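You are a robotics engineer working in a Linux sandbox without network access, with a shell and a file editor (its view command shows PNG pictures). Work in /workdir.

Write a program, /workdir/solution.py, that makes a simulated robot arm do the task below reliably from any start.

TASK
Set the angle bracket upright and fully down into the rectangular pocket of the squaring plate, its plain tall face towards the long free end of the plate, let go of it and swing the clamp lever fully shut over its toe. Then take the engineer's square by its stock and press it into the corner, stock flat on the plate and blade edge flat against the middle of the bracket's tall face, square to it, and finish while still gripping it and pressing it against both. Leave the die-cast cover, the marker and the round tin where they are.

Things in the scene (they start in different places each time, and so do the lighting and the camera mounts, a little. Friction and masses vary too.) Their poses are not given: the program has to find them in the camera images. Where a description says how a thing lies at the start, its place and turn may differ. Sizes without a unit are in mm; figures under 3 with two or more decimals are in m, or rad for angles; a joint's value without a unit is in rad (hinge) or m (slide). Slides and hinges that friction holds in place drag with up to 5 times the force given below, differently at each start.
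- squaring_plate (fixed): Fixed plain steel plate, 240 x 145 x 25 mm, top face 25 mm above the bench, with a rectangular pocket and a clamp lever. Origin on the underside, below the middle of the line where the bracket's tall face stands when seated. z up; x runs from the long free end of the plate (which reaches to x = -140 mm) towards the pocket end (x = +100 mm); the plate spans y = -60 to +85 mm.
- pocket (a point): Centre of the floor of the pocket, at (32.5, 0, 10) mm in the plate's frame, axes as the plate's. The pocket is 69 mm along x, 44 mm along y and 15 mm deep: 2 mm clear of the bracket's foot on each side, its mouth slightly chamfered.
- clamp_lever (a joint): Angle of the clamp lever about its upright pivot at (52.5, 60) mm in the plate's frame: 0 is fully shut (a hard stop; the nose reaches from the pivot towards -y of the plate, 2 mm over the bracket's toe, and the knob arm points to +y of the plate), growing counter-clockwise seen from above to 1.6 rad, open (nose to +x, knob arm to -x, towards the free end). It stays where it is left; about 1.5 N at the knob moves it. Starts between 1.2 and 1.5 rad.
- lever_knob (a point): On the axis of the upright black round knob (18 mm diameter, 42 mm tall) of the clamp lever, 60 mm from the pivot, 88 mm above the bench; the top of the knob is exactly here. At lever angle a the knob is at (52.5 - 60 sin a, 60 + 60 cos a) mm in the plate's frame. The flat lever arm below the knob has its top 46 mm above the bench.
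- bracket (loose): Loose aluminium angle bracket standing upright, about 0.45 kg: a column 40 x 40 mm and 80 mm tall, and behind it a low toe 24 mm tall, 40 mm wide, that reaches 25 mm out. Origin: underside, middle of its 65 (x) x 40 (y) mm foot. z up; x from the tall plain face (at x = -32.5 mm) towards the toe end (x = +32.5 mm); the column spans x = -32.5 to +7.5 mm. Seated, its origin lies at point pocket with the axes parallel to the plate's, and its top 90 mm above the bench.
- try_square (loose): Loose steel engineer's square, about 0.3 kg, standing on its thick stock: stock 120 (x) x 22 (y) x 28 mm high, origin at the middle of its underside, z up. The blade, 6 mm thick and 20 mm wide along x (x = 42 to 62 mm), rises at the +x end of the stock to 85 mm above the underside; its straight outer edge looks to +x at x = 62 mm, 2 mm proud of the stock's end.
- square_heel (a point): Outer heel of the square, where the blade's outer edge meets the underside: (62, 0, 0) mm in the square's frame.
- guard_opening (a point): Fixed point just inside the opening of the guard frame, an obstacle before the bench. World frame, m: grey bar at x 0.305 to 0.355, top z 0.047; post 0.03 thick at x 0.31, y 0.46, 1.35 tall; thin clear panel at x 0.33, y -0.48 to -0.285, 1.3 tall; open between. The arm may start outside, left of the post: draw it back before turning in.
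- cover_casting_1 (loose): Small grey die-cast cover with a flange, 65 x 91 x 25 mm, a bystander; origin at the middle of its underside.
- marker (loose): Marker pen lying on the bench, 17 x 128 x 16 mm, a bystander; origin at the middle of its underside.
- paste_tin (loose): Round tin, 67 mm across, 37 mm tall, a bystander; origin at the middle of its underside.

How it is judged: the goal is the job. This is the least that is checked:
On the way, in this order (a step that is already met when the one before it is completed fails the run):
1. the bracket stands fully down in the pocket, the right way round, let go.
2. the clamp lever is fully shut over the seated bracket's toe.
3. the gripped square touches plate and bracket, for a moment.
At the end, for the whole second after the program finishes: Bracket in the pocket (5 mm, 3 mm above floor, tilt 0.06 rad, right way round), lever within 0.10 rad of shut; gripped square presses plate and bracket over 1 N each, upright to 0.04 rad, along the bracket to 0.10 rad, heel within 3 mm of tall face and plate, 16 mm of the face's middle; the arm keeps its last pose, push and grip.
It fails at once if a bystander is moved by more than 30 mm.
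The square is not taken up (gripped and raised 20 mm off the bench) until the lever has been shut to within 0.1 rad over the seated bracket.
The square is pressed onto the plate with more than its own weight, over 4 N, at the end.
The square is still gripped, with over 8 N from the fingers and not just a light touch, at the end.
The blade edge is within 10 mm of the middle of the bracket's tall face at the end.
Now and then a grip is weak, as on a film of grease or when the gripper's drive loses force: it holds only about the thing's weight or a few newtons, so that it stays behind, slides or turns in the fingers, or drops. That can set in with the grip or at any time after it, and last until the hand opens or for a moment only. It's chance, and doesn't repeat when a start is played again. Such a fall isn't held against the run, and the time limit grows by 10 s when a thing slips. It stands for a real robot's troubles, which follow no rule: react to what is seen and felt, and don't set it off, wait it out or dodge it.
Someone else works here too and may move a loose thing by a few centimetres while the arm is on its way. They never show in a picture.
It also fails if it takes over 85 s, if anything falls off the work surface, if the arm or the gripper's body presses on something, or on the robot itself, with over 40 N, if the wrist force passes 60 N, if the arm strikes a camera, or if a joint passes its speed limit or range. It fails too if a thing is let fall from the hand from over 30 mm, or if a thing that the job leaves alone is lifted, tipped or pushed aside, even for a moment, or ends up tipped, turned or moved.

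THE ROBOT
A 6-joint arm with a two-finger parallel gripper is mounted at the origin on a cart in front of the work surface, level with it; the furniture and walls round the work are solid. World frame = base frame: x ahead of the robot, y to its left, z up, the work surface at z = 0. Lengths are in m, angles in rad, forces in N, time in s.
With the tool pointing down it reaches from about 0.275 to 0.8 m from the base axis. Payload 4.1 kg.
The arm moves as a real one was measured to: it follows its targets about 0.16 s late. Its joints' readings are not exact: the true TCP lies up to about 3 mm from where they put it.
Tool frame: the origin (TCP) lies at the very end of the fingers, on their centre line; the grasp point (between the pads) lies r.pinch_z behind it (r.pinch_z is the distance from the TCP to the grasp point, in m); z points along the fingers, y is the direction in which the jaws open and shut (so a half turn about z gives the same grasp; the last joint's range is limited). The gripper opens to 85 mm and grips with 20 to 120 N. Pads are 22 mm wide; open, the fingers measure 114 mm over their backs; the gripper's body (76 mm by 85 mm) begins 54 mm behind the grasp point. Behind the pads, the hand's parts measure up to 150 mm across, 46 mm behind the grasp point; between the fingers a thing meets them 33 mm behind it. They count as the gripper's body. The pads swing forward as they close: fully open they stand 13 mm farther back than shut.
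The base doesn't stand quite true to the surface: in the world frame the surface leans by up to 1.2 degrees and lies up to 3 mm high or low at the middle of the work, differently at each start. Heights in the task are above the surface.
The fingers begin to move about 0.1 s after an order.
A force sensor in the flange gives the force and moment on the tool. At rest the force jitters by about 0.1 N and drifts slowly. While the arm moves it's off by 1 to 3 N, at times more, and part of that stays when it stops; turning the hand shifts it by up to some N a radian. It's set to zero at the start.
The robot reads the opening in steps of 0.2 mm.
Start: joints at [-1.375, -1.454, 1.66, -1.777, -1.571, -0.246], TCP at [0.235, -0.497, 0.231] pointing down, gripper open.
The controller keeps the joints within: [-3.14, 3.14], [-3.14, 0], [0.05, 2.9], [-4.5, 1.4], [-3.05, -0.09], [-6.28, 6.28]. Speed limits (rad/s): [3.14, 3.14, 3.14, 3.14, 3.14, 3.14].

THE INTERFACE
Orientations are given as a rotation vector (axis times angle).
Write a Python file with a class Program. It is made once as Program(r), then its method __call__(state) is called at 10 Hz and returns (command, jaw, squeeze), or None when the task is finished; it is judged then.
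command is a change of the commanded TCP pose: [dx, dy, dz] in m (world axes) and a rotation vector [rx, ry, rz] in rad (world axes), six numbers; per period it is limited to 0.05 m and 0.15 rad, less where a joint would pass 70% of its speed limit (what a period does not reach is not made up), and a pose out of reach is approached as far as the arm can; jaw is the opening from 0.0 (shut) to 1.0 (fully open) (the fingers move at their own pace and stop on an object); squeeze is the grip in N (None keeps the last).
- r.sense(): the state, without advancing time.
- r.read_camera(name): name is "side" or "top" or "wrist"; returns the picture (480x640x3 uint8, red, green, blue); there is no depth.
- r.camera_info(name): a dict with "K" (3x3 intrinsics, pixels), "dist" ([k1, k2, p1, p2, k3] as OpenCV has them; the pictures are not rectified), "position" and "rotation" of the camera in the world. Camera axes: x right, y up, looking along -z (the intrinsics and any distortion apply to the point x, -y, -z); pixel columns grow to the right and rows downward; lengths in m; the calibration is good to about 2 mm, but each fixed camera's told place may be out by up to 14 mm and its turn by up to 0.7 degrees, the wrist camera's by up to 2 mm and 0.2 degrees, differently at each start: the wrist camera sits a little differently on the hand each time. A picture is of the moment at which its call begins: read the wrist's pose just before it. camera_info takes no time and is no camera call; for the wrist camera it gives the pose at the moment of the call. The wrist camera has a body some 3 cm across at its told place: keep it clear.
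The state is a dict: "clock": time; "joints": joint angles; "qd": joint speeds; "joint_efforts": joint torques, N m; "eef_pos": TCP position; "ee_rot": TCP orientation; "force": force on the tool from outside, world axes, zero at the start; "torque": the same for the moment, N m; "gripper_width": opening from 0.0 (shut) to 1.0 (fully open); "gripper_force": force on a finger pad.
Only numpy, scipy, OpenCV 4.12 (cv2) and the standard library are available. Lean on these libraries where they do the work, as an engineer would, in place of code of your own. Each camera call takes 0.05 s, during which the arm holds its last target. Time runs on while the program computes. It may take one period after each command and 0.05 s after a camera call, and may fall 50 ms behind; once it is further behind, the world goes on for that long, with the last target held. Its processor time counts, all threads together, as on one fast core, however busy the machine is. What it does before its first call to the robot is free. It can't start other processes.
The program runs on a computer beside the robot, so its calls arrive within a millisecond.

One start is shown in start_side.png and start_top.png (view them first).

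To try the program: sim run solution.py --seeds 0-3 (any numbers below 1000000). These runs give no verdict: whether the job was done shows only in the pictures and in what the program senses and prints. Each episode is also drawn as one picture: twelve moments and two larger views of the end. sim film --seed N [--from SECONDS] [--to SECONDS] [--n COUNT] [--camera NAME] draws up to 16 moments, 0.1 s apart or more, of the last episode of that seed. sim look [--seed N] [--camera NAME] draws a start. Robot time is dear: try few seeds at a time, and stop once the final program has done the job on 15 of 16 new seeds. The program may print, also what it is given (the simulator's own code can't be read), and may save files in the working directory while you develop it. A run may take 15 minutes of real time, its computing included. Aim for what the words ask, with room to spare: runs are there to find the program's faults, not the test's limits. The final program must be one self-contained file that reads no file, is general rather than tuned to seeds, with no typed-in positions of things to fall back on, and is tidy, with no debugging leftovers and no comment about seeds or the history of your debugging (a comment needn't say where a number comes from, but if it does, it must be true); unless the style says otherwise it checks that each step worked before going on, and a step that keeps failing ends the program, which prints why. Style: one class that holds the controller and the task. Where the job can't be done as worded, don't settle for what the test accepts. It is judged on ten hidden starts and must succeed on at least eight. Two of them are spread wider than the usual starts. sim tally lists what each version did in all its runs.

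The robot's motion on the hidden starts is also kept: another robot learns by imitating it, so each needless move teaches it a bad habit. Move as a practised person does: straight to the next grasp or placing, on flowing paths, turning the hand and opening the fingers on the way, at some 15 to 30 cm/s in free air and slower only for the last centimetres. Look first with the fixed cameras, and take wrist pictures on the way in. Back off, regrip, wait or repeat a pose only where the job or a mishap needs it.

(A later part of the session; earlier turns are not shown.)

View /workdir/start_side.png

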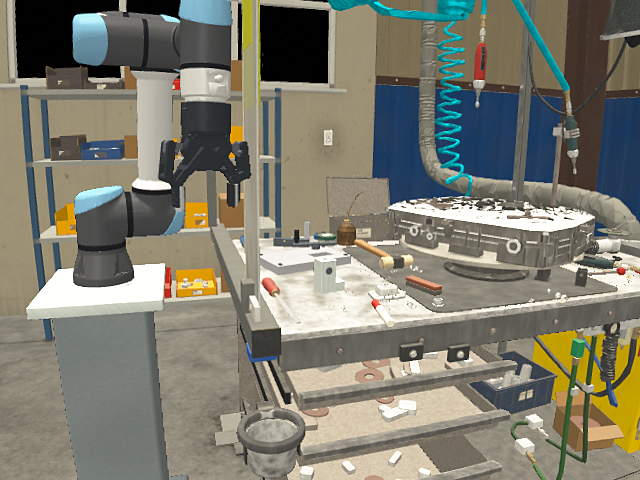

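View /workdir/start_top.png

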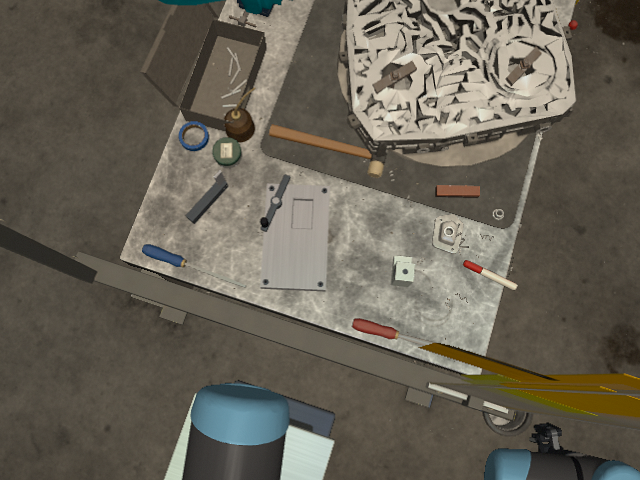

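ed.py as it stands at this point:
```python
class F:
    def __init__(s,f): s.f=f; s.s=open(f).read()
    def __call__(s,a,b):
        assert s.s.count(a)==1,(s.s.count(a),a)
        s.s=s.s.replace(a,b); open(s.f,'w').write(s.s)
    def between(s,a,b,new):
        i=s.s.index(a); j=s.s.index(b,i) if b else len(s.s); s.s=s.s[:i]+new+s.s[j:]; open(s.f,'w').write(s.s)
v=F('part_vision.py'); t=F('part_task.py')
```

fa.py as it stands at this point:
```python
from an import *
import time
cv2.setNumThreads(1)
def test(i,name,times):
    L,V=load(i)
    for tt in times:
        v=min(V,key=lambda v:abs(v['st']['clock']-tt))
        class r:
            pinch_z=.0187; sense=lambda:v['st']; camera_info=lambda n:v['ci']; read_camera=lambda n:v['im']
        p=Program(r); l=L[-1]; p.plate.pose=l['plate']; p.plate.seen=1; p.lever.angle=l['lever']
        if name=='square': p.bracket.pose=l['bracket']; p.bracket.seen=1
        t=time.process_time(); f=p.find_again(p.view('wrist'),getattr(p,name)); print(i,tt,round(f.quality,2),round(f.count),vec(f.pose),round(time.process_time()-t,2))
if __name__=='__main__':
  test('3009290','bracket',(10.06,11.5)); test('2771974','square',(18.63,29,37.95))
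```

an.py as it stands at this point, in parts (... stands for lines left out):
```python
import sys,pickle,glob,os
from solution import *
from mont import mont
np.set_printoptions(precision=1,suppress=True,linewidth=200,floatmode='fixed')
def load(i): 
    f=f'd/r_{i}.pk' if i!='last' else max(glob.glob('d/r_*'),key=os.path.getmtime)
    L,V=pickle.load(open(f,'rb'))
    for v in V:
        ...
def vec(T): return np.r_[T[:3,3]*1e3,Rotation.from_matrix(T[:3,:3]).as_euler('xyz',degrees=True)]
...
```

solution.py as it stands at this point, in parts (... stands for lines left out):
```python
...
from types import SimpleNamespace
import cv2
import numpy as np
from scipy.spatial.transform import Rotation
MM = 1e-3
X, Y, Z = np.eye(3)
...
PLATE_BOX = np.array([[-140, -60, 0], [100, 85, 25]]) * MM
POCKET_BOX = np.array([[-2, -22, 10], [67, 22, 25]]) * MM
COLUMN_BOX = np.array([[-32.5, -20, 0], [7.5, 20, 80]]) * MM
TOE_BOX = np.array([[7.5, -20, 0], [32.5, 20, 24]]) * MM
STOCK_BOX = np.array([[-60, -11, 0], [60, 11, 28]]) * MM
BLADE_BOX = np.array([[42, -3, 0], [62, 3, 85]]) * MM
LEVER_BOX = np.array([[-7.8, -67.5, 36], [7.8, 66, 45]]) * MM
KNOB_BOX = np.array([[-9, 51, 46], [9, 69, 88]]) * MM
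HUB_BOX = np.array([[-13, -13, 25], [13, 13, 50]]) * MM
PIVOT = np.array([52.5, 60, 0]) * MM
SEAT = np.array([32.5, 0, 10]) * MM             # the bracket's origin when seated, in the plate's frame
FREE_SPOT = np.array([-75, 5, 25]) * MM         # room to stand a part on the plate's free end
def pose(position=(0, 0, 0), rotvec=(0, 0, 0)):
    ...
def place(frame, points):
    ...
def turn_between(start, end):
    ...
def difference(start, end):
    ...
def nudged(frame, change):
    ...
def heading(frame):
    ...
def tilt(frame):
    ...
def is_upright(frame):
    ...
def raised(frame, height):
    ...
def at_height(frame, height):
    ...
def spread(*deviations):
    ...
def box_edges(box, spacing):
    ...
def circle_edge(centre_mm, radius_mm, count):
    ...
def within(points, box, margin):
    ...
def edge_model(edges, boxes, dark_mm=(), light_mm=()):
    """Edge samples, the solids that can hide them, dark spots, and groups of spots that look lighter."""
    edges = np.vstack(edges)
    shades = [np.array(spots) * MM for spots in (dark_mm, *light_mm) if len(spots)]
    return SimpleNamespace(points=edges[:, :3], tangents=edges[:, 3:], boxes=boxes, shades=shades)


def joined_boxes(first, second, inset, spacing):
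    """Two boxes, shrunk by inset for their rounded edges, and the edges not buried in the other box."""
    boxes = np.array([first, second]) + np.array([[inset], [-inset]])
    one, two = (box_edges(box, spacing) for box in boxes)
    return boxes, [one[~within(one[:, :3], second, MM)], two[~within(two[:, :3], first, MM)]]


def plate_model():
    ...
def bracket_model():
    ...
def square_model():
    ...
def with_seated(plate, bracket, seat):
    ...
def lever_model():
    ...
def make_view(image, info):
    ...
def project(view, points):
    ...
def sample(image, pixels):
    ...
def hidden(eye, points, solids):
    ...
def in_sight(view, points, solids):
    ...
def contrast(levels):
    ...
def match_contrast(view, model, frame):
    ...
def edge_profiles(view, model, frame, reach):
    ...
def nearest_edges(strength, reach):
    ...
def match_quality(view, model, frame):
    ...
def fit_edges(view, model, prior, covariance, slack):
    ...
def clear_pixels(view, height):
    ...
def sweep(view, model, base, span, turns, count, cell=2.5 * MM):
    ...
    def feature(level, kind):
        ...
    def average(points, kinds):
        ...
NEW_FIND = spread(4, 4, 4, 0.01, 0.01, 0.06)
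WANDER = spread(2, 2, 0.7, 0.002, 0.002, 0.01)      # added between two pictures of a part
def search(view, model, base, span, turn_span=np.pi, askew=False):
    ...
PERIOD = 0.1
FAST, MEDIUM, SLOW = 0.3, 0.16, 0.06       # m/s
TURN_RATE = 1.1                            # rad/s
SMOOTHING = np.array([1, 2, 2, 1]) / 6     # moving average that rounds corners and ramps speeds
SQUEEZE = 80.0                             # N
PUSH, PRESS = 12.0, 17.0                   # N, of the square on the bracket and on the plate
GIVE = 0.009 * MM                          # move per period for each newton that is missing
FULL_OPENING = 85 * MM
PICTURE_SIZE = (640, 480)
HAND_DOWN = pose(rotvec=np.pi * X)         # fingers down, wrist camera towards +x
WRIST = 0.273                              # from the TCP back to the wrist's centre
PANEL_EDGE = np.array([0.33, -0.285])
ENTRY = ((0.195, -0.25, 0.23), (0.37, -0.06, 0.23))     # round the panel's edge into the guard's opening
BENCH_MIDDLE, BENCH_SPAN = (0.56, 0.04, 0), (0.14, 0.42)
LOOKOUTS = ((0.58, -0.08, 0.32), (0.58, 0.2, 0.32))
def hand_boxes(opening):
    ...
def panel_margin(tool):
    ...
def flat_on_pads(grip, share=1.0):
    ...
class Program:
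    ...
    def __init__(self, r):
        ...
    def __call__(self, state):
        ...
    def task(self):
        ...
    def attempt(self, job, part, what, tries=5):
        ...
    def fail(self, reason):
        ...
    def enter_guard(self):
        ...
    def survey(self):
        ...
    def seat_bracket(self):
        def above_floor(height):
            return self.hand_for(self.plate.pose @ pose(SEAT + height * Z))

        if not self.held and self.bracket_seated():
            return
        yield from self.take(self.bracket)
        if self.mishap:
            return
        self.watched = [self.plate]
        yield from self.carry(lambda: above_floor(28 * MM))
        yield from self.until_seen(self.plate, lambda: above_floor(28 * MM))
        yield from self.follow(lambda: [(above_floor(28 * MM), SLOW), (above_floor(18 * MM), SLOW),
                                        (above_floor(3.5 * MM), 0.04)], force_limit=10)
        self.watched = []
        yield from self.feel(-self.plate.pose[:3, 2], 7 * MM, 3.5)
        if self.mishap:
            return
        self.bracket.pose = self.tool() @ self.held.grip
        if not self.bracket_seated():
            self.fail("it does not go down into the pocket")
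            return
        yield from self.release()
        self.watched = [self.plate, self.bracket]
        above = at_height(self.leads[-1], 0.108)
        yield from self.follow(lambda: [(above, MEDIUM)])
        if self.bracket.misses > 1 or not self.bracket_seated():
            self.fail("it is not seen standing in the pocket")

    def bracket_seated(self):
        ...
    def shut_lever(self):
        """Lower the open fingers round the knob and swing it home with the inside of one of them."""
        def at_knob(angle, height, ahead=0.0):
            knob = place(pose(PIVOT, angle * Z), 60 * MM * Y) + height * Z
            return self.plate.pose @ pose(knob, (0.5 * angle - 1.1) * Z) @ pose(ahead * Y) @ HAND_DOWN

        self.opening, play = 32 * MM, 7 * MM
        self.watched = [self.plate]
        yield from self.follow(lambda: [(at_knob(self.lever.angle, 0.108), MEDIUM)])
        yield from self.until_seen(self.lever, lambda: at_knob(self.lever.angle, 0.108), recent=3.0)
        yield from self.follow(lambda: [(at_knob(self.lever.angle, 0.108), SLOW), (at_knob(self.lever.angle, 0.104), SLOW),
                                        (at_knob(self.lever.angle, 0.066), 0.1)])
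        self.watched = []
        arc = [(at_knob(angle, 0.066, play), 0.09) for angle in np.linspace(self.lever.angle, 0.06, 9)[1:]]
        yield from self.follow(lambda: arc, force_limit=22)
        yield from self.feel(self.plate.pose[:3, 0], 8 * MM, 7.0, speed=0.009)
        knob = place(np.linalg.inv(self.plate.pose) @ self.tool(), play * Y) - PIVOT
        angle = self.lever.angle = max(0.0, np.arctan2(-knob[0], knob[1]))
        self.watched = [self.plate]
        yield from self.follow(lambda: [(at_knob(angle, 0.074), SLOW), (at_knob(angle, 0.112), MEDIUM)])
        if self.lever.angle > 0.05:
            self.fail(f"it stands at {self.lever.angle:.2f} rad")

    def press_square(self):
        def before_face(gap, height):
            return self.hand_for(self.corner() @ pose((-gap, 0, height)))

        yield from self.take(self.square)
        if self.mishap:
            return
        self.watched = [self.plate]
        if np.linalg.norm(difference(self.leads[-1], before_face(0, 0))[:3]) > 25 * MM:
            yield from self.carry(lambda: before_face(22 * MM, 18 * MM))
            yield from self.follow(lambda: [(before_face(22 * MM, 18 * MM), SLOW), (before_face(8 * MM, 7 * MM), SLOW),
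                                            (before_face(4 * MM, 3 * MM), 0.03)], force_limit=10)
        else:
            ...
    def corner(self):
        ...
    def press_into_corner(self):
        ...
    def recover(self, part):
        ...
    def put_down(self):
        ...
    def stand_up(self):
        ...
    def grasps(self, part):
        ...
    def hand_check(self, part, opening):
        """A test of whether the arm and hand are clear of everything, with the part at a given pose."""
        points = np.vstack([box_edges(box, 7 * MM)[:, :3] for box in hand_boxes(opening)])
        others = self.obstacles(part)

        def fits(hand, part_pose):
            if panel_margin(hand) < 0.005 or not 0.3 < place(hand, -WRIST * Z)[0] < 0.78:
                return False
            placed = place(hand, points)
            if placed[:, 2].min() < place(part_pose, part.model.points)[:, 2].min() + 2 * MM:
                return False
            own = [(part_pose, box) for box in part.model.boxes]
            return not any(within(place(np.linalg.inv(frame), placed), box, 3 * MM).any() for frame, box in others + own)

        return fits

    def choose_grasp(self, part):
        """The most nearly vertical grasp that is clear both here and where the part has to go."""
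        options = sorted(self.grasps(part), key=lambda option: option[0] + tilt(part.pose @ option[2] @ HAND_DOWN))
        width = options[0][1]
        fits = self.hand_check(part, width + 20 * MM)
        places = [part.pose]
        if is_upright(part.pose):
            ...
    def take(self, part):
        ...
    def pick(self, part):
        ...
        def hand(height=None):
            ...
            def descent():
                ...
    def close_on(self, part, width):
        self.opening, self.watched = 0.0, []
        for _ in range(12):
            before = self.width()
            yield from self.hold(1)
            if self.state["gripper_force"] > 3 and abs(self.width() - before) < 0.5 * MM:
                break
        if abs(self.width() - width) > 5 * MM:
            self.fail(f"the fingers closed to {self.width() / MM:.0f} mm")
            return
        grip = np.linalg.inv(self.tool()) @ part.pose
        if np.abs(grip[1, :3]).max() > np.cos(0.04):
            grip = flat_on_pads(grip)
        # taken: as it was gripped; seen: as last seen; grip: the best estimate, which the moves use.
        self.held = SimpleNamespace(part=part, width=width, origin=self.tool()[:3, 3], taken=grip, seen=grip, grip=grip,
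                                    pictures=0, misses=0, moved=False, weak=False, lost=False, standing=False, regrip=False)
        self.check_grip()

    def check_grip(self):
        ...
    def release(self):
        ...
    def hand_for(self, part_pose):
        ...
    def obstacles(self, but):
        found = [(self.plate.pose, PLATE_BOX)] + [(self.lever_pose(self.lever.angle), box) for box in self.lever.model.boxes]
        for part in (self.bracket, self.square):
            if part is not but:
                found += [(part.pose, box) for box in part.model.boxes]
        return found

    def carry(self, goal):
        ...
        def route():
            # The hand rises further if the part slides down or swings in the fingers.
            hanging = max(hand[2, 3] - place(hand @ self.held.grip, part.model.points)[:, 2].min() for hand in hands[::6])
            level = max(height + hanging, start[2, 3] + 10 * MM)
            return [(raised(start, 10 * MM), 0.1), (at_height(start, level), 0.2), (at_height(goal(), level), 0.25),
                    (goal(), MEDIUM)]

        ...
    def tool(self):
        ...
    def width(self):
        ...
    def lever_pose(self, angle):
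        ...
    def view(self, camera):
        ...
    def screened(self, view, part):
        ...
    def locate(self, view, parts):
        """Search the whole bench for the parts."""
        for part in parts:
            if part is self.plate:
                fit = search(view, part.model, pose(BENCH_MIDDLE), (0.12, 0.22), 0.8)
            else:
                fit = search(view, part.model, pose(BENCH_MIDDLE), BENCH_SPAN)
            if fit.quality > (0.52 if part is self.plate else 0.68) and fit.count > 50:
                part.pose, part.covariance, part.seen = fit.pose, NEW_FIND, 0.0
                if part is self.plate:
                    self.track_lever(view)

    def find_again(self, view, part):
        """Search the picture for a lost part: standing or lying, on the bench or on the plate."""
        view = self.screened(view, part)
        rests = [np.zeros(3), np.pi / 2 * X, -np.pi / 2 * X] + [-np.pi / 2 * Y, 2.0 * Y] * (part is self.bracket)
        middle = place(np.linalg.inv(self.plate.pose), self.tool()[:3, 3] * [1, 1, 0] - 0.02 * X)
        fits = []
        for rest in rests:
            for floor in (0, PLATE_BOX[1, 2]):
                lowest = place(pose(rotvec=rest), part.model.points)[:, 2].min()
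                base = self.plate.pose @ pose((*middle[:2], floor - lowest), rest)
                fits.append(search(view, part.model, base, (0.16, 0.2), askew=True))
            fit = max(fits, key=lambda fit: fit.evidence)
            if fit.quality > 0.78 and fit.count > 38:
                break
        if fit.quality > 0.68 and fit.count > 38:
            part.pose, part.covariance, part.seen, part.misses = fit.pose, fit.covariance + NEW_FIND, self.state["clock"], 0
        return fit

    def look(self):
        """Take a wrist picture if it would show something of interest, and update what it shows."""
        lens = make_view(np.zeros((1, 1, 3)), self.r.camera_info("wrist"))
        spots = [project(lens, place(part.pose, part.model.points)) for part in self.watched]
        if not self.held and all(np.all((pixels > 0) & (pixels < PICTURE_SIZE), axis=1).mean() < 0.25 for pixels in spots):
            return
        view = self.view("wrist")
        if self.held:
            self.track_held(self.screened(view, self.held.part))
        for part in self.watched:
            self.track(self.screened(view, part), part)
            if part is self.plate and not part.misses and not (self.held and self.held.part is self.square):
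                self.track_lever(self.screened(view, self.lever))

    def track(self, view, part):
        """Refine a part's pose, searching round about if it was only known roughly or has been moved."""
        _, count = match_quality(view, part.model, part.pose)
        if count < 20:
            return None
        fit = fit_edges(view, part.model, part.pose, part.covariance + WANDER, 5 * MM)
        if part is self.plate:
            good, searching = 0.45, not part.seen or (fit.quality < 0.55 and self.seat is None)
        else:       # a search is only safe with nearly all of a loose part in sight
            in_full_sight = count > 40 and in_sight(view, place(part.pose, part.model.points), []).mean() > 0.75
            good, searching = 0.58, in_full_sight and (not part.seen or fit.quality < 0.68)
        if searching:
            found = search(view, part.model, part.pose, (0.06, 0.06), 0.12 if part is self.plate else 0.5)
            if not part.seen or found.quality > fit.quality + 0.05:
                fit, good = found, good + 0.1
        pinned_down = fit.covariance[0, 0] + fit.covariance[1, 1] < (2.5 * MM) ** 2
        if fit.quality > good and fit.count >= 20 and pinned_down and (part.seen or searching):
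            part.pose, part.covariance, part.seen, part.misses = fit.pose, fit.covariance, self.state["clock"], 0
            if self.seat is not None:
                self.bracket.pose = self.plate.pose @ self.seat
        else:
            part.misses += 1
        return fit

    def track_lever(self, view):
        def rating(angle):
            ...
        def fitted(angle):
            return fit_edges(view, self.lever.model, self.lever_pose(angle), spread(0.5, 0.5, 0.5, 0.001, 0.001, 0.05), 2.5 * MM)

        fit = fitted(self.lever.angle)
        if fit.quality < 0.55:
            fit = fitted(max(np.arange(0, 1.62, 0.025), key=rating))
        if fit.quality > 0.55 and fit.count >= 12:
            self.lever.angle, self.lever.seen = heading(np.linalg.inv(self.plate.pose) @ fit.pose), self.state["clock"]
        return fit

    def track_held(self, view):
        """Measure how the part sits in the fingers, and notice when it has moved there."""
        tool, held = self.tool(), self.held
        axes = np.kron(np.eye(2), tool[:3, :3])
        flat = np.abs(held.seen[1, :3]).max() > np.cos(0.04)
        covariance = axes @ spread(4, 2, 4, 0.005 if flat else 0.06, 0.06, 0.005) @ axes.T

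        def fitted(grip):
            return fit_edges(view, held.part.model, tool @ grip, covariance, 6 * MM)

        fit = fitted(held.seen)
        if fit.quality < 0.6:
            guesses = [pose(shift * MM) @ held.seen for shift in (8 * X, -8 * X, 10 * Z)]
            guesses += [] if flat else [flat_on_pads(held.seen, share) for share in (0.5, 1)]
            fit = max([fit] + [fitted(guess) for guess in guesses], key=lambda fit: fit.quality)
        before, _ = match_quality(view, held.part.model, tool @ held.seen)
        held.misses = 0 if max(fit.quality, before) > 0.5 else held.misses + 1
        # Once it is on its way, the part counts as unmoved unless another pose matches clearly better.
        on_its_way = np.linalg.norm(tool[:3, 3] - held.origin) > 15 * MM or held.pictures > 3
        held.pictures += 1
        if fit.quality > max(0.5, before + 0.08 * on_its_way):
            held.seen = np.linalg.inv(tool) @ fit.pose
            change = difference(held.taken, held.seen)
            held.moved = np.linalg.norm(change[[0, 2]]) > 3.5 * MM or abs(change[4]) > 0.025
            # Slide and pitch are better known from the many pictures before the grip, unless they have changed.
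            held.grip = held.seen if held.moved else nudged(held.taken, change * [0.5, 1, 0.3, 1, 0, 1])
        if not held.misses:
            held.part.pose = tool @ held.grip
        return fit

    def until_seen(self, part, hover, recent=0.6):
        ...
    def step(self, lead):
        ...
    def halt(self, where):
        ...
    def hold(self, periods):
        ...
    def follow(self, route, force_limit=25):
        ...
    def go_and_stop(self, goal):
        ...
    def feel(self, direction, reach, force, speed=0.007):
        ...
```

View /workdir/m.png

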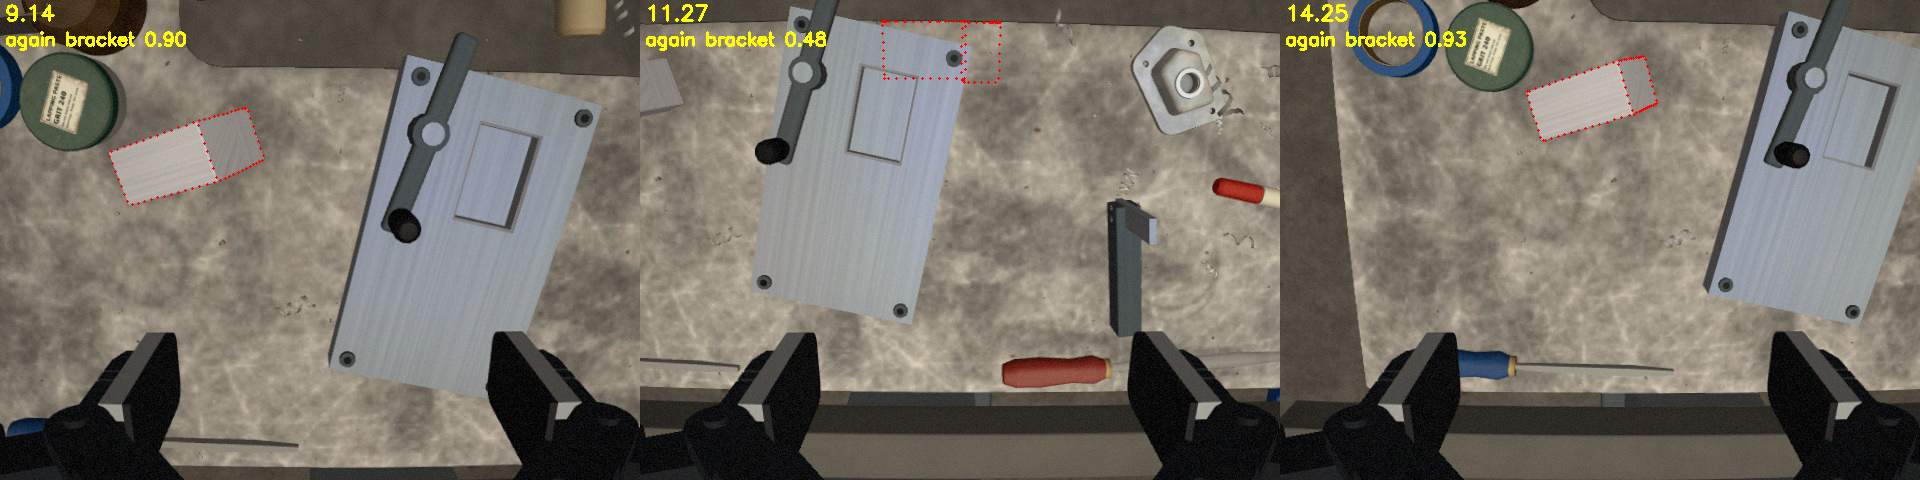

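```bash
cd /workdir && python3 - <<'E'
from ed import *
v("clear = clear_pixels(view, base[2, 3] + 40 * MM)","clear = clear_pixels(view, place(base, model.points)[:, 2].min() + 20 * MM)")
t("14 if askew else 6","8 if askew else 6")
E
sh b.sh; python3 -c "
from fa import *
test('3009290','bracket',(9.14,14.25)); test('2771974','square',(18.63,29,37.95))"; python3 reg.py | tail -60
```

```text
3009290 9.14 0.9 44 [654.9 173.6  36.0 177.9  67.6 -75.0] 2.0
3009290 14.25 0.93 45 [654.0 172.5  35.9 178.5  67.4 -74.3] 1.96
2771974 18.63 0.88 75 [480.1  38.3  24.1  -0.1   0.8  -7.2] 0.6
2771974 29 0.92 85 [479.6  38.2  24.6  -0.0   0.7  -7.1] 0.63
2771974 37.95 0.92 85 [479.8  38.1  24.6  -0.0   0.5  -7.1] 0.66
2621697 plate 0.88/20 0.86/20 0.86/20 0.86/20 0.87/20 0.87/27 0.85/27 0.09s
2621697 bracket 0.88/59 0.92/46 0.06s
2621697 square 0.87/76 0.77/84 0.85/70 0.84/68 0.76/83 0.89/66 0.86/56 X0.43/35 0.10s
2622790 plate X0.74/19 X0.58/29 X0.42/33 0.53/83 0.46/108 0.55/79 0.77/86 0.76/70 0.09s
2622790 bracket 0.57/74 0.56/82 0.63/69 0.85/82 0.85/81 0.90/68 0.89/68 0.88/67 0.91/58 0.08s
2622790 square 0.39/77 0.44/73 0.89/79 0.90/78 X0.52/79 X0.44/83 0.89/78 X0.49/73 0.89/78 X0.47/79 0.89/78 0.88/82 0.85/82 0.88/81 0.09s
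2630510 plate 0.88/47 0.77/61 0.74/79 0.76/74 0.67/69 0.67/60 0.66/58 0.07s
2630510 bracket 0.94/82 0.94/82 0.95/69 0.95/68 0.95/68 0.94/67 0.94/66 0.06s
2630510 square 0.73/78 0.80/71 0.85/79 0.68/80 0.87/80 0.87/79 X0.30/45 0.83/67 0.40/64 0.09s
2660678 plate 0.72/55 0.77/61 0.77/58 0.09s
2660678 bracket 0.84/59 0.80/66 0.81/65 0.81/64 0.81/57 0.06s
2660678 square 0.88/74 0.86/78 0.85/73 0.83/69 0.83/71 0.84/77 0.85/81 0.09s
2680513 plate 0.75/91 0.79/91 0.72/69 0.76/64 0.75/59 0.10s
2680513 bracket 0.93/75 0.92/69 0.92/68 0.92/68 0.93/67 0.93/67 0.91/59 0.07s
2680513 square 0.85/81 0.90/69 0.76/84 0.85/84 0.83/69 0.67/68 0.94/61 X0.42/51 X0.45/40 0.11s
2683675 plate 0.84/100 0.83/96 0.82/71 0.81/65 0.77/62 0.76/61 0.08s
2683675 bracket 0.85/68 0.83/68 0.84/67 0.83/67 0.06s
2683675 square 0.87/81 0.90/68 0.73/84 0.71/68 0.87/69 0.71/66 0.95/60 0.90/56 0.12s
2731610 plate 0.87/38 0.80/54 0.83/69 0.84/66 0.10s
2731610 bracket 0.85/75 0.85/68 0.85/67 0.85/66 0.85/65 0.07s
2731610 square 0.87/71 0.90/78 0.89/69 0.87/68 0.86/67 0.94/61 0.94/54 0.09s
2765182 plate 0.69/92 0.81/84 0.82/62 0.82/60 0.08s
2765182 bracket 0.83/82 0.85/69 0.87/69 0.87/68 0.87/67 0.86/67 0.06s
2765182 square 0.56/77 0.81/76 0.85/84 0.87/69 0.69/68 0.88/67 0.85/58 0.75/55 0.75/54 0.08s
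2771974 plate 0.89/38 0.90/38 0.90/48 0.82/73 0.74/84 0.88/68 0.08s
2771974 bracket 0.91/68 0.91/68 0.91/67 0.90/59 0.06s
2771974 square 0.80/78 0.86/69 0.90/68 0.88/68 0.92/67 0.92/66 0.95/56 0.95/53 0.09s
2774747 plate 0.55/29 0.59/33 0.74/27 0.65/27 0.09s
2774747 bracket 0.43/51 0.48/40 0.74/67 0.87/58 0.87/58 0.87/58 0.87/58 0.88/64 0.87/67 0.86/71 0.87/78 0.82/82 0.85/82 0.89/70 0.05s
2774747 square 0.50/69 0.73/77 0.83/78 0.81/69 0.83/67 0.80/66 0.93/58 0.93/54 0.07s
2780625 plate 0.89/71 0.83/71 0.82/69 0.78/53 0.07s
2780625 bracket 0.87/68 0.86/68 0.87/67 0.05s
2780625 square 0.72/59 0.73/73 0.72/61 0.66/64 0.69/68 0.65/66 0.69/58 0.61/54 0.58/51 0.08s
2916192 plate 0.71/75 0.84/83 0.08s
2916192 bracket 0.82/68 0.80/67 0.85/66 0.83/65 0.86/65 0.06s
2916192 square 0.89/72 0.86/70 0.86/68 0.87/69 0.88/67 0.93/59 0.67/56 0.08s
2970599 plate 0.56/28 0.68/48 0.83/49 0.80/47 0.08s
2970599 bracket 0.94/46 0.93/46 0.08s
2970599 square 0.83/67 0.76/85 0.87/86 0.87/84 0.86/67 0.86/66 0.92/58 0.47/54 X0.52/44 0.08s
2987040 plate 0.88/79 0.89/82 0.90/79 0.86/67 0.87/61 0.08s
2987040 bracket 0.91/67 0.88/82 0.89/69 0.88/68 0.88/67 0.88/67 0.87/59 0.06s
2987040 square 0.89/76 0.87/79 0.85/84 0.86/68 0.83/67 0.90/65 X0.51/49 0.85/54 0.09s
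3004849 plate 0.89/79 0.78/79 0.80/74 0.78/62 0.09s
3004849 bracket 0.83/68 0.82/68 0.82/67 0.81/59 0.06s
3004849 square 0.81/50 0.91/84 0.89/70 0.89/68 0.89/68 0.88/66 0.94/58 0.95/54 0.08s
3009290 plate 0.93/19 0.97/31 0.89/45 0.89/72 0.83/127 0.08s
3009290 bracket 0.90/75 0.90/69 0.89/68 0.87/68 0.88/67 0.88/66 0.87/59 0.06s
3009765 plate 0.75/39 0.72/42 0.81/42 0.74/38 0.08s
3009765 bracket 0.81/48 0.83/57 0.88/64 0.88/64 0.87/64 0.08s
3009765 square 0.74/28 0.92/43 0.89/77 0.84/84 0.88/69 0.85/68 0.84/67 0.88/66 0.94/56 0.10s
3074582 plate 0.75/80 0.77/85 0.71/77 0.73/67 0.71/62 0.10s
3074582 bracket 0.92/75 0.88/69 0.88/68 0.88/68 0.89/67 0.88/67 0.88/59 0.08s
3074582 square 0.82/83 0.83/81 0.84/70 0.81/67 0.79/66 0.74/69 0.73/67 0.12s
3105201 plate 0.81/71 0.80/88 0.81/86 0.77/66 0.76/60 0.07s
3105201 bracket 0.84/69 0.81/69 0.81/68 0.82/68 0.83/67 0.83/66 0.05s
3105201 square 0.57/80 0.81/74 0.82/76 0.82/85 0.85/68 0.85/68 0.86/66 0.87/64 0.89/55 0.09s
3171297 plate 0.63/108 0.70/84 0.66/67 0.66/63 0.65/59 0.07s
3171297 bracket 0.82/82 0.80/82 0.86/77 0.86/69 0.86/69 0.85/69 0.84/68 0.84/68 0.85/67 0.84/60 0.05s
3171297 square 0.60/50 0.78/81 0.83/79 0.86/81 0.89/69 0.88/70 0.89/67 0.87/84 0.87/76 0.88/68 0.08s
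[(('bracket', np.True_, False), 5), (('bracket', np.True_, True), 133), (('plate', np.False_, False), 2), (('plate', np.False_, True), 1), (('plate', np.True_, False), 5), (('plate', np.True_, True), 104), (('square', np.False_, False), 10), (('square', np.True_, False), 17), (('square', np.True_, True), 169)]
```

```bash
cd /workdir && python3 - <<'E'
from ed import *
t("""        yield from self.feel(self.plate.pose[:3, 0], 8 * MM, 7.0, speed=0.009)
        knob =""","""        at_stop = yield from self.feel(self.plate.pose[:3, 0], 8 * MM, 7.0, speed=0.009)
        pushed_at = self.state["clock"]
        knob =""")
t("""            self.fail(f"it stands at {self.lever.angle:.2f} rad")
""","""            self.fail(f"it stands at {self.lever.angle:.2f} rad")
        elif not at_stop and self.lever.seen < pushed_at:
            self.fail("it is neither felt nor seen to be at its stop")
""")
t("""        yield from self.follow(lambda: [(at_knob(self.lever.angle, 0.108), SLOW), (at_knob(self.lever.angle, 0.104), SLOW),
                                        (at_knob(self.lever.angle, 0.066), 0.1)])
""","""        descent = (0.108, SLOW), (0.104, SLOW), (0.066, 0.1)
        yield from self.follow(lambda: [(at_knob(self.lever.angle, height), speed) for height, speed in descent])
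""")
t("""            yield from self.follow(lambda: [(before_face(22 * MM, 18 * MM), SLOW), (before_face(8 * MM, 7 * MM), SLOW),
                                            (before_face(4 * MM, 3 * MM), 0.03)], force_limit=10)
""","""            yield from self.follow(lambda: [(before_face(22 * MM, 18 * MM), SLOW), (before_face(8 * MM, 7 * MM), SLOW),
                                            (before_face(4 * MM, 3 * MM), 0.03)], force_limit=10)
""")
t("""        self.held = SimpleNamespace(part=part, width=width, origin=self.tool()[:3, 3], taken=grip, seen=grip, grip=grip,
                                    pictures=0, misses=0, moved=False, weak=False, lost=False, standing=False, regrip=False)
""","""        self.held = SimpleNamespace(part=part, width=width, origin=self.tool()[:3, 3],
                                    taken=grip, seen=grip, grip=grip, pictures=0, misses=0,
                                    moved=False, weak=False, lost=False, standing=False, regrip=False)
""")
t("""        found = [(self.plate.pose, PLATE_BOX)] + [(self.lever_pose(self.lever.angle), box) for box in self.lever.model.boxes]
""","""        found = [(self.plate.pose, PLATE_BOX)]
        found += [(self.lever_pose(self.lever.angle), box) for box in self.lever.model.boxes]
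""")
t("""            hanging = max(hand[2, 3] - place(hand @ self.held.grip, part.model.points)[:, 2].min() for hand in hands[::6])
            level = max(height + hanging, start[2, 3] + 10 * MM)
            return [(raised(start, 10 * MM), 0.1), (at_height(start, level), 0.2), (at_height(goal(), level), 0.25),
                    (goal(), MEDIUM)]
""","""            hanging = max(hand[2, 3] - lowest(part.model, hand @ self.held.grip) for hand in hands[::6])
            level = max(height + hanging, start[2, 3] + 10 * MM)
            return [(raised(start, 10 * MM), 0.1), (at_height(start, level), 0.2), (at_height(goal(), level), 0.25),
                    (goal(), MEDIUM)]
""")
t("place(part_pose, part.model.points)[:, 2].min() + 2 * MM","lowest(part.model, part_pose) + 2 * MM")
t("""                lowest = place(pose(rotvec=rest), part.model.points)[:, 2].min()
                base = self.plate.pose @ pose((*middle[:2], floor - lowest), rest)
""","""                base = self.plate.pose @ pose((*middle[:2], floor - lowest(part.model, pose(rotvec=rest))), rest)
""")
v("place(base, model.points)[:, 2].min() + 20 * MM","lowest(model, base) + 20 * MM")
v("def joined_boxes(","""def lowest(model, frame):
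    return place(frame, model.points)[:, 2].min()


def joined_boxes(""")
t("""            part.pose, part.covariance, part.seen, part.misses = fit.pose, fit.covariance + NEW_FIND, self.state["clock"], 0
        return fit
""","""            part.pose, part.covariance = fit.pose, fit.covariance + NEW_FIND
            part.seen, part.misses = self.state["clock"], 0
""")
t("""        spots = [project(lens, place(part.pose, part.model.points)) for part in self.watched]
        if not self.held and all(np.all((pixels > 0) & (pixels < PICTURE_SIZE), axis=1).mean() < 0.25 for pixels in spots):
""","""        spots = [project(lens, place(part.pose, part.model.points)) for part in self.watched]
        shares = [np.all((pixels > 0) & (pixels < PICTURE_SIZE), axis=1).mean() for pixels in spots]
        if not self.held and max(shares, default=0) < 0.25:
""")
t("""        if count < 20:
            return None
""","""        if count < 20:
            return
""")
t("""            part.misses += 1
        return fit
""","""            part.misses += 1
""")
t("""            return fit_edges(view, self.lever.model, self.lever_pose(angle), spread(0.5, 0.5, 0.5, 0.001, 0.001, 0.05), 2.5 * MM)
""","""            about_pivot = spread(0.5, 0.5, 0.5, 0.001, 0.001, 0.05)
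            return fit_edges(view, self.lever.model, self.lever_pose(angle), about_pivot, 2.5 * MM)
""")
t("""self.state["clock"]
        return fit

    def track_held""","""self.state["clock"]

    def track_held""")
t("""            held.part.pose = tool @ held.grip
        return fit
""","""            held.part.pose = tool @ held.grip
""")
t("""            lined_up = np.linalg.norm(difference(self.leads[-1], hover())[:2]) < 5 * MM and \\
                np.linalg.norm(turn_between(self.target, hover())) < 0.35
""","""            lined_up = (np.linalg.norm(difference(self.leads[-1], hover())[:2]) < 5 * MM
                        and np.linalg.norm(turn_between(self.target, hover())) < 0.35)
""")
t("""            return not any(within(place(np.linalg.inv(frame), placed), box, 3 * MM).any() for frame, box in others + own)
""","""            return not any(within(place(np.linalg.inv(frame), placed), box, 3 * MM).any()
                           for frame, box in others + own)
""")
E
cat > b.sh <<'E'
cat part_vision.py part_task.py > solution.py
python3 - <<'P'
s=open('solution.py').read()
for nxt in ('look','track_lever','track_held','until_seen'):
    s=s.replace(f'\n\n    def {nxt}(', f'\n        return fit\n\n    def {nxt}(',1)
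open('dev.py','w').write(s+open('part_dev.py').read())
open('devlib.py','w').write(s)
P
E
sed -i 's/^from solution import/from devlib import/' an.py; sh b.sh; diff solution.py devlib.py; awk 'length>120{print FILENAME": "FNR": "length}' solution.py; python3 -m pyflakes solution.py 2>&1 | head; sed 's/@WHO@/bracket/' part_drop.py | cat dev.py - > dropb.py; sim run dropb.py --seeds 10 | grep -v drawn
```

```text
906a907
>         return fit
944a946
>         return fit
959a962
>         return fit
988a992
>         return fit
solution.py: 672: 121
seed 10: ran (25.02 s, 1.68 s of it while the program computed)
  peaks (forces smoothed over 0.04 s; joint_speed as a share of its limit): {'wrist_N': 21.87, 'joint_speed': 0.32}
  printed:
    id 3009290
    forced drop 7.08 0.129
    weak bracket 7.33 g 0
    7.6 s: trying again to seat the bracket, as it slipped out of the fingers
    again 0.91 [0.653 0.172 0.036] tilt 1.96
    14.7 s: trying again to seat the bracket, as the fingers closed to 60 mm
    17.7 s: trying again to seat the bracket, as the fingers closed to 60 mm
    20.7 s: trying again to seat the bracket, as the fingers closed to 60 mm
    Stopped at 23.7 s: could not seat the bracket in 5 tries: the fingers closed to 60 mm
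1 run
```

```bash
cd /workdir && python3 an.py log 3009290 10 18; python3 an.py pics 3009290 10.5 18 9
```

View /workdir/m.png

```text
10.31 seat_bracket/take/pick/follow          [619.7 112.2 260.0] [ 0.9  4.1 -2.4] F [ 0.0 -2.4 -0.3] w84.9 g0 cpu0
10.41 seat_bracket/take/pick/follow          [619.9 112.9 259.5] [ 1.9  8.6 -5.0] F [ 0.6 -2.2 -0.5] w72.9 g0 cpu16
10.56 seat_bracket/take/pick/follow          [620.5 115.8 257.7] [ 2.6 12.0 -6.9] F [-0.1 -3.6 -0.0] w59.9 g0 cpu0
10.66 seat_bracket/take/pick/follow          [621.4 119.4 255.6] [ 3.2 14.7 -8.5] F [ 0.3 -3.4  0.7] w59.9 g0 cpu14
10.81 seat_bracket/take/pick/follow          [622.9 126.4 251.5] [ 3.0 13.9 -8.0] F [ 0.6 -3.0  2.0] w59.9 g0 cpu0
10.91 seat_bracket/take/pick/follow          [624.0 131.3 248.6] [ 3.3 15.2 -8.8] F [-0.1 -1.4  0.1] w59.9 g0 cpu22
11.06 seat_bracket/take/pick/follow          [625.6 138.9 244.1] [ 3.1 13.7 -7.9] F [-0.0 -2.4 -0.5] w59.9 g0 cpu1
11.16 seat_bracket/take/pick/follow          [626.7 143.7 241.3] [ 3.4 14.9 -8.6] F [ 0.9 -2.5  0.9] w59.9 g0 cpu20
11.31 seat_bracket/take/pick/follow          [628.3 151.1 236.8] [ 3.2 13.4 -7.7] F [ 1.2 -3.8  0.9] w59.9 g0 cpu0
11.41 seat_bracket/take/pick/follow          [629.5 155.8 234.0] [ 3.4 14.6 -8.5] F [ 1.0 -2.2  1.4] w59.9 g0 cpu17
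11.56 seat_bracket/take/pick/follow          [631.1 163.1 229.6] [ 3.2 13.2 -7.6] F [ 1.0 -2.2  0.9] w59.9 g0 cpu0
11.66 seat_bracket/take/pick/follow          [632.3 167.6 226.9] [ 3.5 14.4 -8.5] F [ 1.3 -1.6  0.2] w59.9 g0 cpu18
11.81 seat_bracket/take/pick/follow          [633.9 174.8 222.6] [ 3.4 12.9 -7.7] F [ 1.1 -2.6  1.0] w59.9 g0 cpu0
11.91 seat_bracket/take/pick/follow          [635.1 179.3 219.9] [ 3.5 14.3 -8.5] F [ 1.0 -2.3  1.2] w59.9 g0 cpu8
12.06 seat_bracket/take/pick/follow          [636.8 186.4 215.4] [ 3.3 13.1 -7.7] F [ 1.9 -2.2  0.8] w59.9 g0 cpu1
12.16 seat_bracket/take/pick/follow          [638.1 190.9 212.7] [ 3.4 14.7 -8.6] F [ 3.6 -3.0  1.5] w59.9 g0 cpu9
12.31 seat_bracket/take/pick/follow          [639.8 198.1 208.3] [ 3.0 12.9 -8.9] F [ 1.9 -3.4  1.0] w59.9 g0 cpu0
12.41 seat_bracket/take/pick/follow          [641.1 202.7 205.4] [  2.6  12.2 -14.0] F [ 2.0 -2.3  2.3] w59.9 g0 cpu7
12.56 seat_bracket/take/pick/follow          [642.5 209.6 199.8] [  1.7   7.2 -20.5] F [ 0.9 -2.3  1.7] w59.9 g0 cpu0
12.66 seat_bracket/take/pick/follow          [643.5 213.0 194.0] [  0.8   4.3 -27.8] F [ 2.9 -2.0  0.8] w59.9 g0 cpu14
12.81 seat_bracket/take/pick/follow          [644.0 216.2 181.4] [  0.3   1.1 -27.3] F [ 3.7 -1.6  1.8] w59.9 g0 cpu3
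12.91 seat_bracket/take/pick/follow          [644.3 217.0 171.6] [  0.0   0.3 -29.5] F [ 4.3 -1.8  2.6] w59.9 g0 cpu18
13.06 seat_bracket/take/pick/follow          [644.3 217.3 156.9] [ -0.0   0.0 -28.8] F [ 2.8 -0.7  1.1] w59.9 g0 cpu1
13.16 seat_bracket/take/pick/follow          [644.4 217.3 147.1] [  0.3  -0.3 -34.6] F [ 2.0 -0.7  1.2] w59.9 g0 cpu27
13.31 seat_bracket/take/pick/follow          [644.4 217.3 130.9] [  1.3  -0.8 -33.6] F [ 2.4 -1.4  1.7] w59.9 g0 cpu1
13.41 seat_bracket/take/pick/follow          [644.9 217.1 119.0] [  1.8  -1.1 -36.7] F [ 2.2 -1.5  2.0] w59.9 g0 cpu15
13.56 seat_bracket/take/pick/follow          [645.6 216.6 100.7] [  1.5  -0.4 -33.8] F [ 3.0 -1.6  1.7] w59.9 g0 cpu0
13.66 seat_bracket/take/pick/follow          [646.4 216.4  88.5] [  0.6   0.4 -36.1] F [ 2.8 -1.7  1.3] w59.9 g0 cpu15
13.81 seat_bracket/take/pick/follow          [646.9 216.3  70.3] [  0.0   0.9 -29.4] F [ 2.1 -2.4  1.4] w59.9 g0 cpu0
13.91 seat_bracket/take/pick/follow          [647.1 216.6  58.9] [ -0.2   0.8 -26.2] F [ 3.4 -1.3  2.1] w59.9 g0 cpu19
14.06 seat_bracket/take/pick/follow          [646.9 217.0  43.9] [ -0.1   0.6 -17.1] F [ 1.5 -1.4  1.1] w59.9 g0 cpu1
14.16 seat_bracket/take/pick/hold            [646.9 217.3  36.7] [ -0.1   0.4 -13.9] F [ 2.5 -1.8  0.6] w59.9 g0 cpu20
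14.31 seat_bracket/take/pick/hold            [646.8 217.6  28.5] [-0.0  0.2 -7.8] F [1.8 0.1 1.6] w59.9 g0 cpu0
14.41 seat_bracket/take/pick/hold            [646.8 217.7  24.8] [-0.0  0.1 -4.7] F [ 1.1 -1.2  1.1] w59.9 g0 cpu19
14.56 seat_bracket/take/pick/close_on/hold   [647.6 217.8  23.0] [-0.8  0.0 -2.8] F [-0.9 -2.5 16.7] w59.9 g7 cpu0
14.66 recover/hold                           [647.8 217.8  22.7] [0.0 0.0 0.0] F [-1.4 -2.9 19.7] w59.9 g8 cpu1
14.76 recover/hold                           [647.5 217.8  21.7] [ 0.4 -0.0  1.0] F [ 1.9 -1.1 -0.1] w46.9 g0 cpu0
14.86 recover/follow                         [647.5 217.8  21.9] [0.4 0.0 3.5] F [ 2.6 -1.4 -1.2] w38.9 g82 cpu1
14.96 recover/follow                         [647.4 217.8  22.2] [ 0.4  0.0 11.2] F [ 2.3 -0.9 -3.6] w38.9 g82 cpu0
15.06 recover/follow                         [647.7 217.7  24.7] [ 0.1  0.0 22.0] F [ 2.6 -0.9  0.6] w51.9 g0 cpu0
15.16 recover/follow                         [647.7 217.7  30.7] [ 0.1  0.0 32.0] F [ 3.3 -1.4 -0.2] w59.9 g0 cpu1
15.26 recover/follow                         [647.8 217.8  41.3] [ 0.1  0.0 37.5] F [ 1.0 -0.3 -0.3] w59.9 g0 cpu1
15.36 recover/follow                         [647.9 217.8  55.4] [-0.1 -0.0 39.4] F [ 2.3 -1.3  1.1] w59.9 g0 cpu0
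15.46 recover/follow                         [648.0 217.8  70.8] [-0.1 -0.1 39.1] F [ 1.6 -0.9  1.6] w59.9 g0 cpu0
15.56 seat_bracket/take/pick/follow          [648.0 217.9  86.6] [-0.3 -0.0 37.7] F [ 3.7 -1.6 -0.0] w59.9 g0 cpu5
15.66 seat_bracket/take/pick/follow          [648.0 217.9 102.1] [-0.6 -0.0 35.7] F [ 2.4 -1.1  1.0] w59.9 g0 cpu24
15.81 seat_bracket/take/pick/follow          [647.9 217.9 120.9] [-0.9 -0.1 24.8] F [ 2.9 -2.3 -0.5] w59.9 g0 cpu1
15.91 seat_bracket/take/pick/follow          [647.6 217.9 131.5] [-0.9 -0.3 12.1] F [ 2.5 -2.5  1.3] w59.9 g0 cpu18
16.06 seat_bracket/take/pick/follow          [647.3 217.9 142.7] [ -0.6  -0.6 -10.9] F [ 2.8 -1.3  2.0] w59.9 g0 cpu1
16.16 seat_bracket/take/pick/follow          [647.1 217.7 142.8] [ -0.3  -0.8 -27.1] F [ 3.1 -1.7  1.9] w59.9 g0 cpu16
16.31 seat_bracket/take/pick/follow          [646.9 217.4 133.3] [ -0.0  -0.8 -33.7] F [ 1.8 -0.7  1.5] w59.9 g0 cpu1
16.41 seat_bracket/take/pick/follow          [647.0 217.2 122.0] [ -0.1  -0.7 -38.5] F [ 2.1 -0.9  1.6] w59.9 g0 cpu23
16.56 seat_bracket/take/pick/follow          [646.9 216.7 103.0] [ -0.0  -0.2 -35.6] F [ 2.4 -1.2  2.4] w59.9 g0 cpu0
16.66 seat_bracket/take/pick/follow          [647.0 216.6  90.2] [ -0.2   0.1 -37.4] F [ 2.2 -1.6  1.9] w59.9 g0 cpu15
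16.81 seat_bracket/take/pick/follow          [646.9 216.6  71.1] [ -0.1   0.4 -30.0] F [ 3.0 -0.4  2.4] w59.9 g0 cpu0
16.91 seat_bracket/take/pick/follow          [646.9 216.7  59.4] [ -0.2   0.5 -26.7] F [ 2.9 -1.8  2.0] w59.9 g0 cpu23
17.06 seat_bracket/take/pick/follow          [646.7 216.9  44.2] [ -0.1   0.4 -17.3] F [ 1.8 -0.4  0.9] w59.9 g0 cpu0
17.16 seat_bracket/take/pick/hold            [646.8 217.1  36.8] [ -0.1   0.3 -14.1] F [ 1.4 -1.1  1.8] w59.9 g0 cpu15
17.31 seat_bracket/take/pick/hold            [646.6 217.3  28.5] [ 0.0  0.1 -7.9] F [ 1.6 -1.5  0.5] w59.9 g0 cpu0
17.41 seat_bracket/take/pick/hold            [646.7 217.3  24.8] [-0.0  0.0 -4.8] F [ 2.9 -2.0  1.9] w59.9 g0 cpu14
17.56 seat_bracket/take/pick/close_on/hold   [647.3 217.4  22.6] [-0.6 -0.0 -2.6] F [-0.1 -2.1 13.8] w59.9 g6 cpu0
17.66 recover/hold                           [647.6 217.4  22.4] [0.0 0.0 0.0] F [-1.1 -2.8 17.5] w59.9 g7 cpu1
17.76 recover/hold                           [647.2 217.4  21.5] [ 0.3 -0.0  0.9] F [ 2.2 -2.1  2.8] w46.9 g0 cpu0
17.86 recover/follow                         [647.3 217.4  21.8] [0.2 0.0 3.2] F [ 3.1 -1.9 -0.1] w38.9 g82 cpu1
17.96 recover/follow                         [647.3 217.4  22.1] [ 0.3  0.0 11.0] F [ 2.7 -1.8 -3.4] w38.9 g82 cpu1
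```

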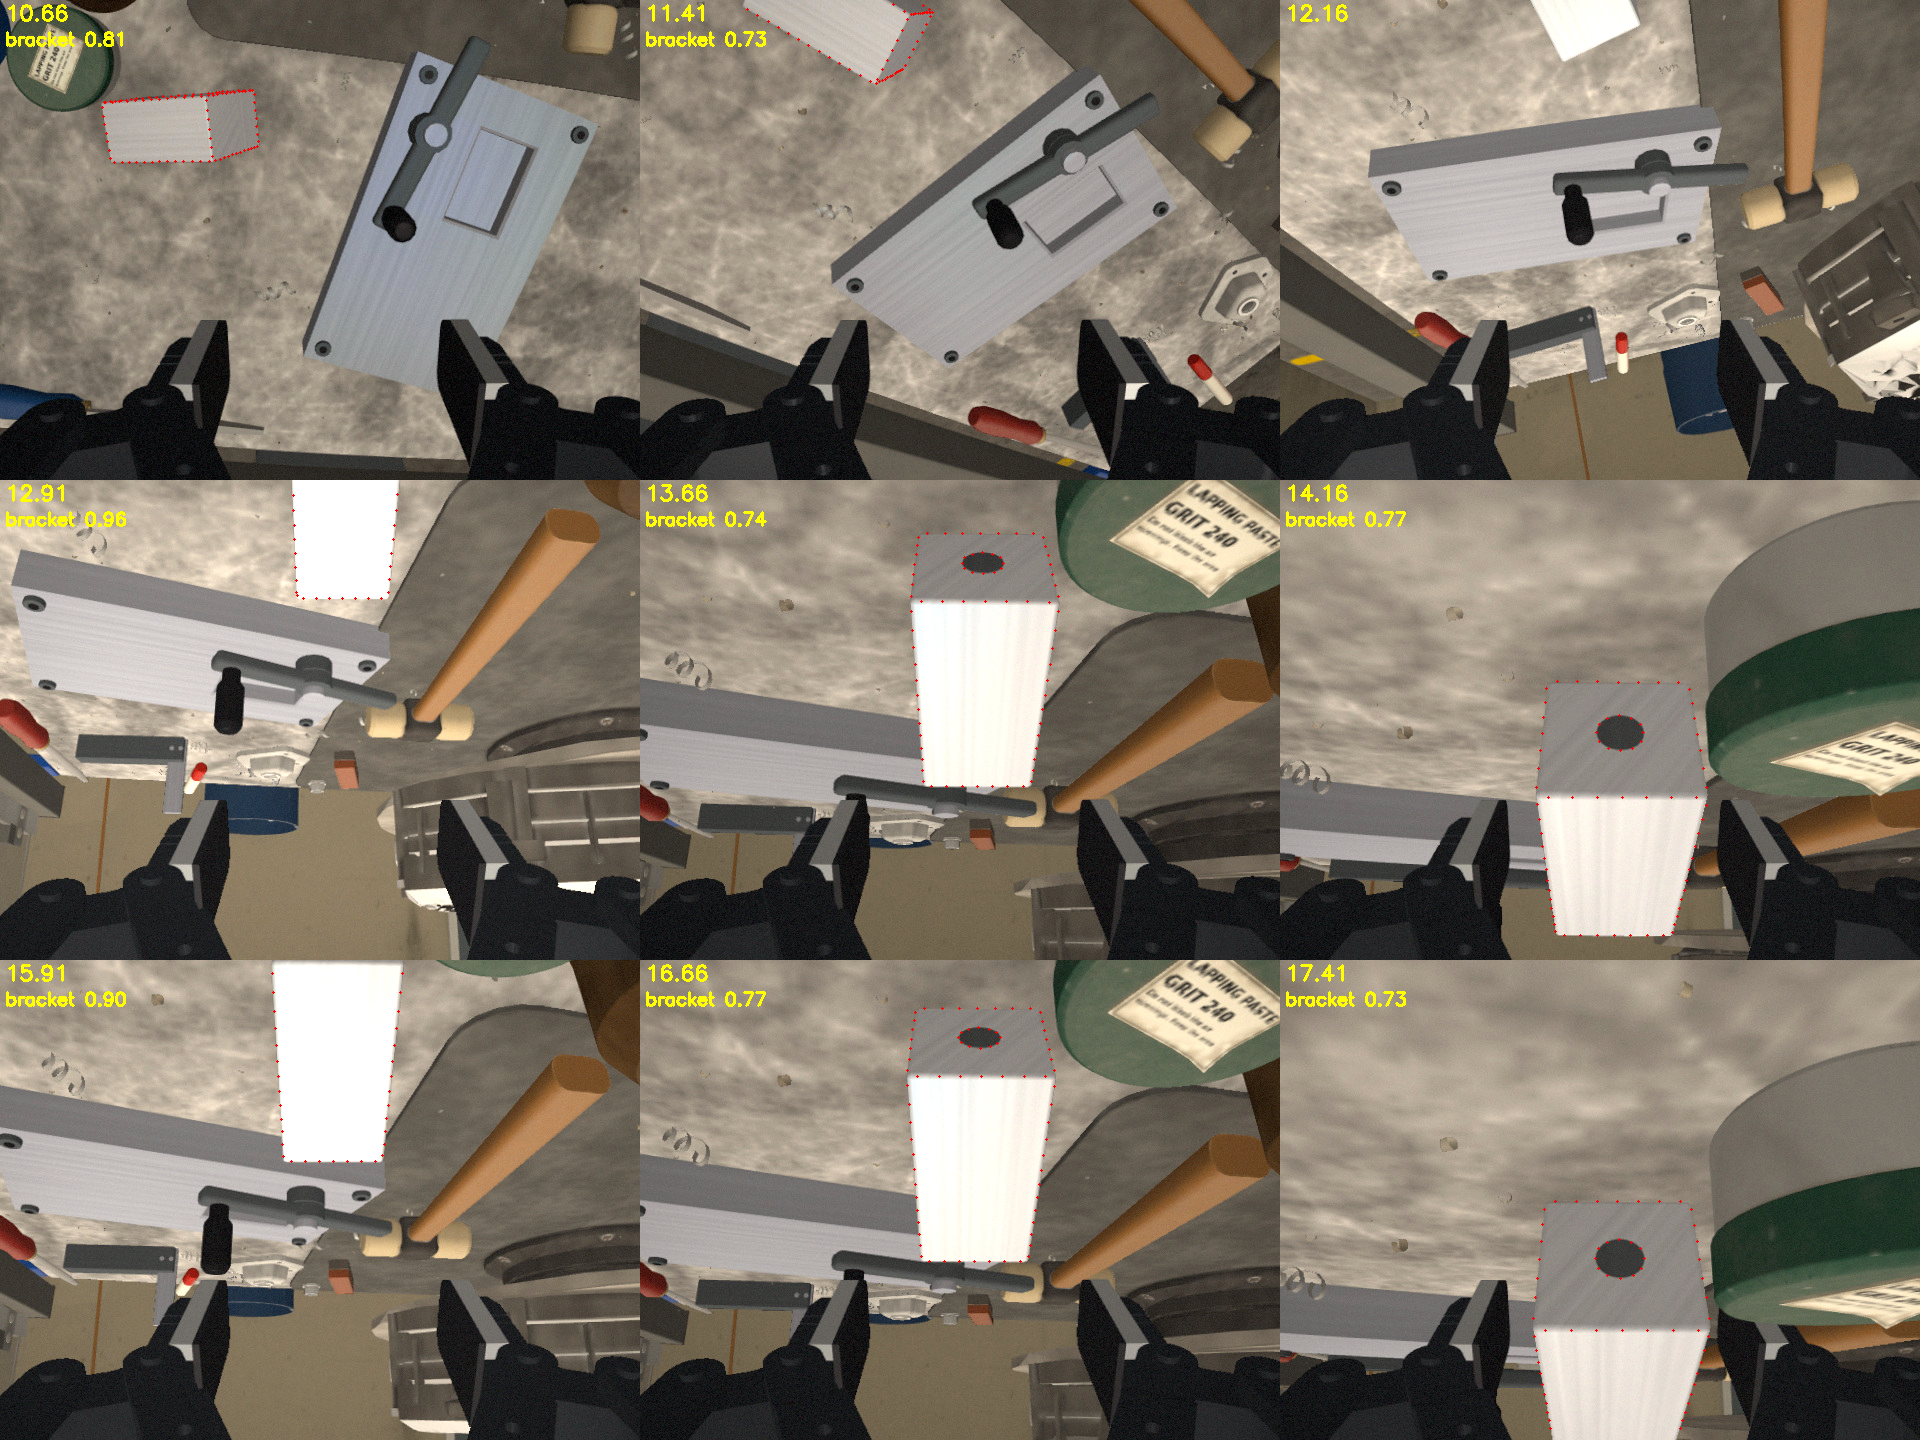

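```bash
cd /workdir && python3 - <<'E'
from ed import *
t("""        self.opening, self.watched = 0.0, []
        for _ in range(12):
""","""        self.opening, self.watched = 0.0, []
        yield from self.hold(1)     # the fingers start late
        for _ in range(12):
""")
E
sh b.sh; sed -n 672p solution.py; sed 's/@WHO@/bracket/' part_drop.py | cat dev.py - > dropb.py; sim run dropb.py --seeds 10 | grep -v drawn; sim tally | tail -3
```

```text
        spots.sort(key=lambda spot: sum(np.linalg.norm(turn_between(now, spot)) for now in (part.pose, self.plate.pose)))
seed 10: ran (43.97 s, 2.27 s of it while the program computed)
  peaks (forces smoothed over 0.04 s; joint_speed as a share of its limit): {'wrist_N': 22.6, 'joint_speed': 0.61}
  printed:
    id 3009290
    forced drop 7.26 0.129
    weak bracket 7.51 g 0
    7.8 s: trying again to seat the bracket, as it slipped out of the fingers
    again 0.91 [0.654 0.172 0.036] tilt 1.96
    END [2.5 0.3 1.4] [-0.002  0.005 -0.003] seat [ 0.2 -0.1 -0.3] lever 0.002 F [ 13.9   0.5 -14.3] g 73 margin 0.002
1 run
version 15, dropb.py: 1 runs, on seeds 10; peak wrist force 22 N, highest fall 57 mm, largest shift of a thing to be left alone 3 mm
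version 16, dropb.py: 1 runs, on seeds 10; peak wrist force 23 N, highest fall 56 mm, largest shift of a thing to be left alone 1 mm
The program as it stands hasn't run.
```

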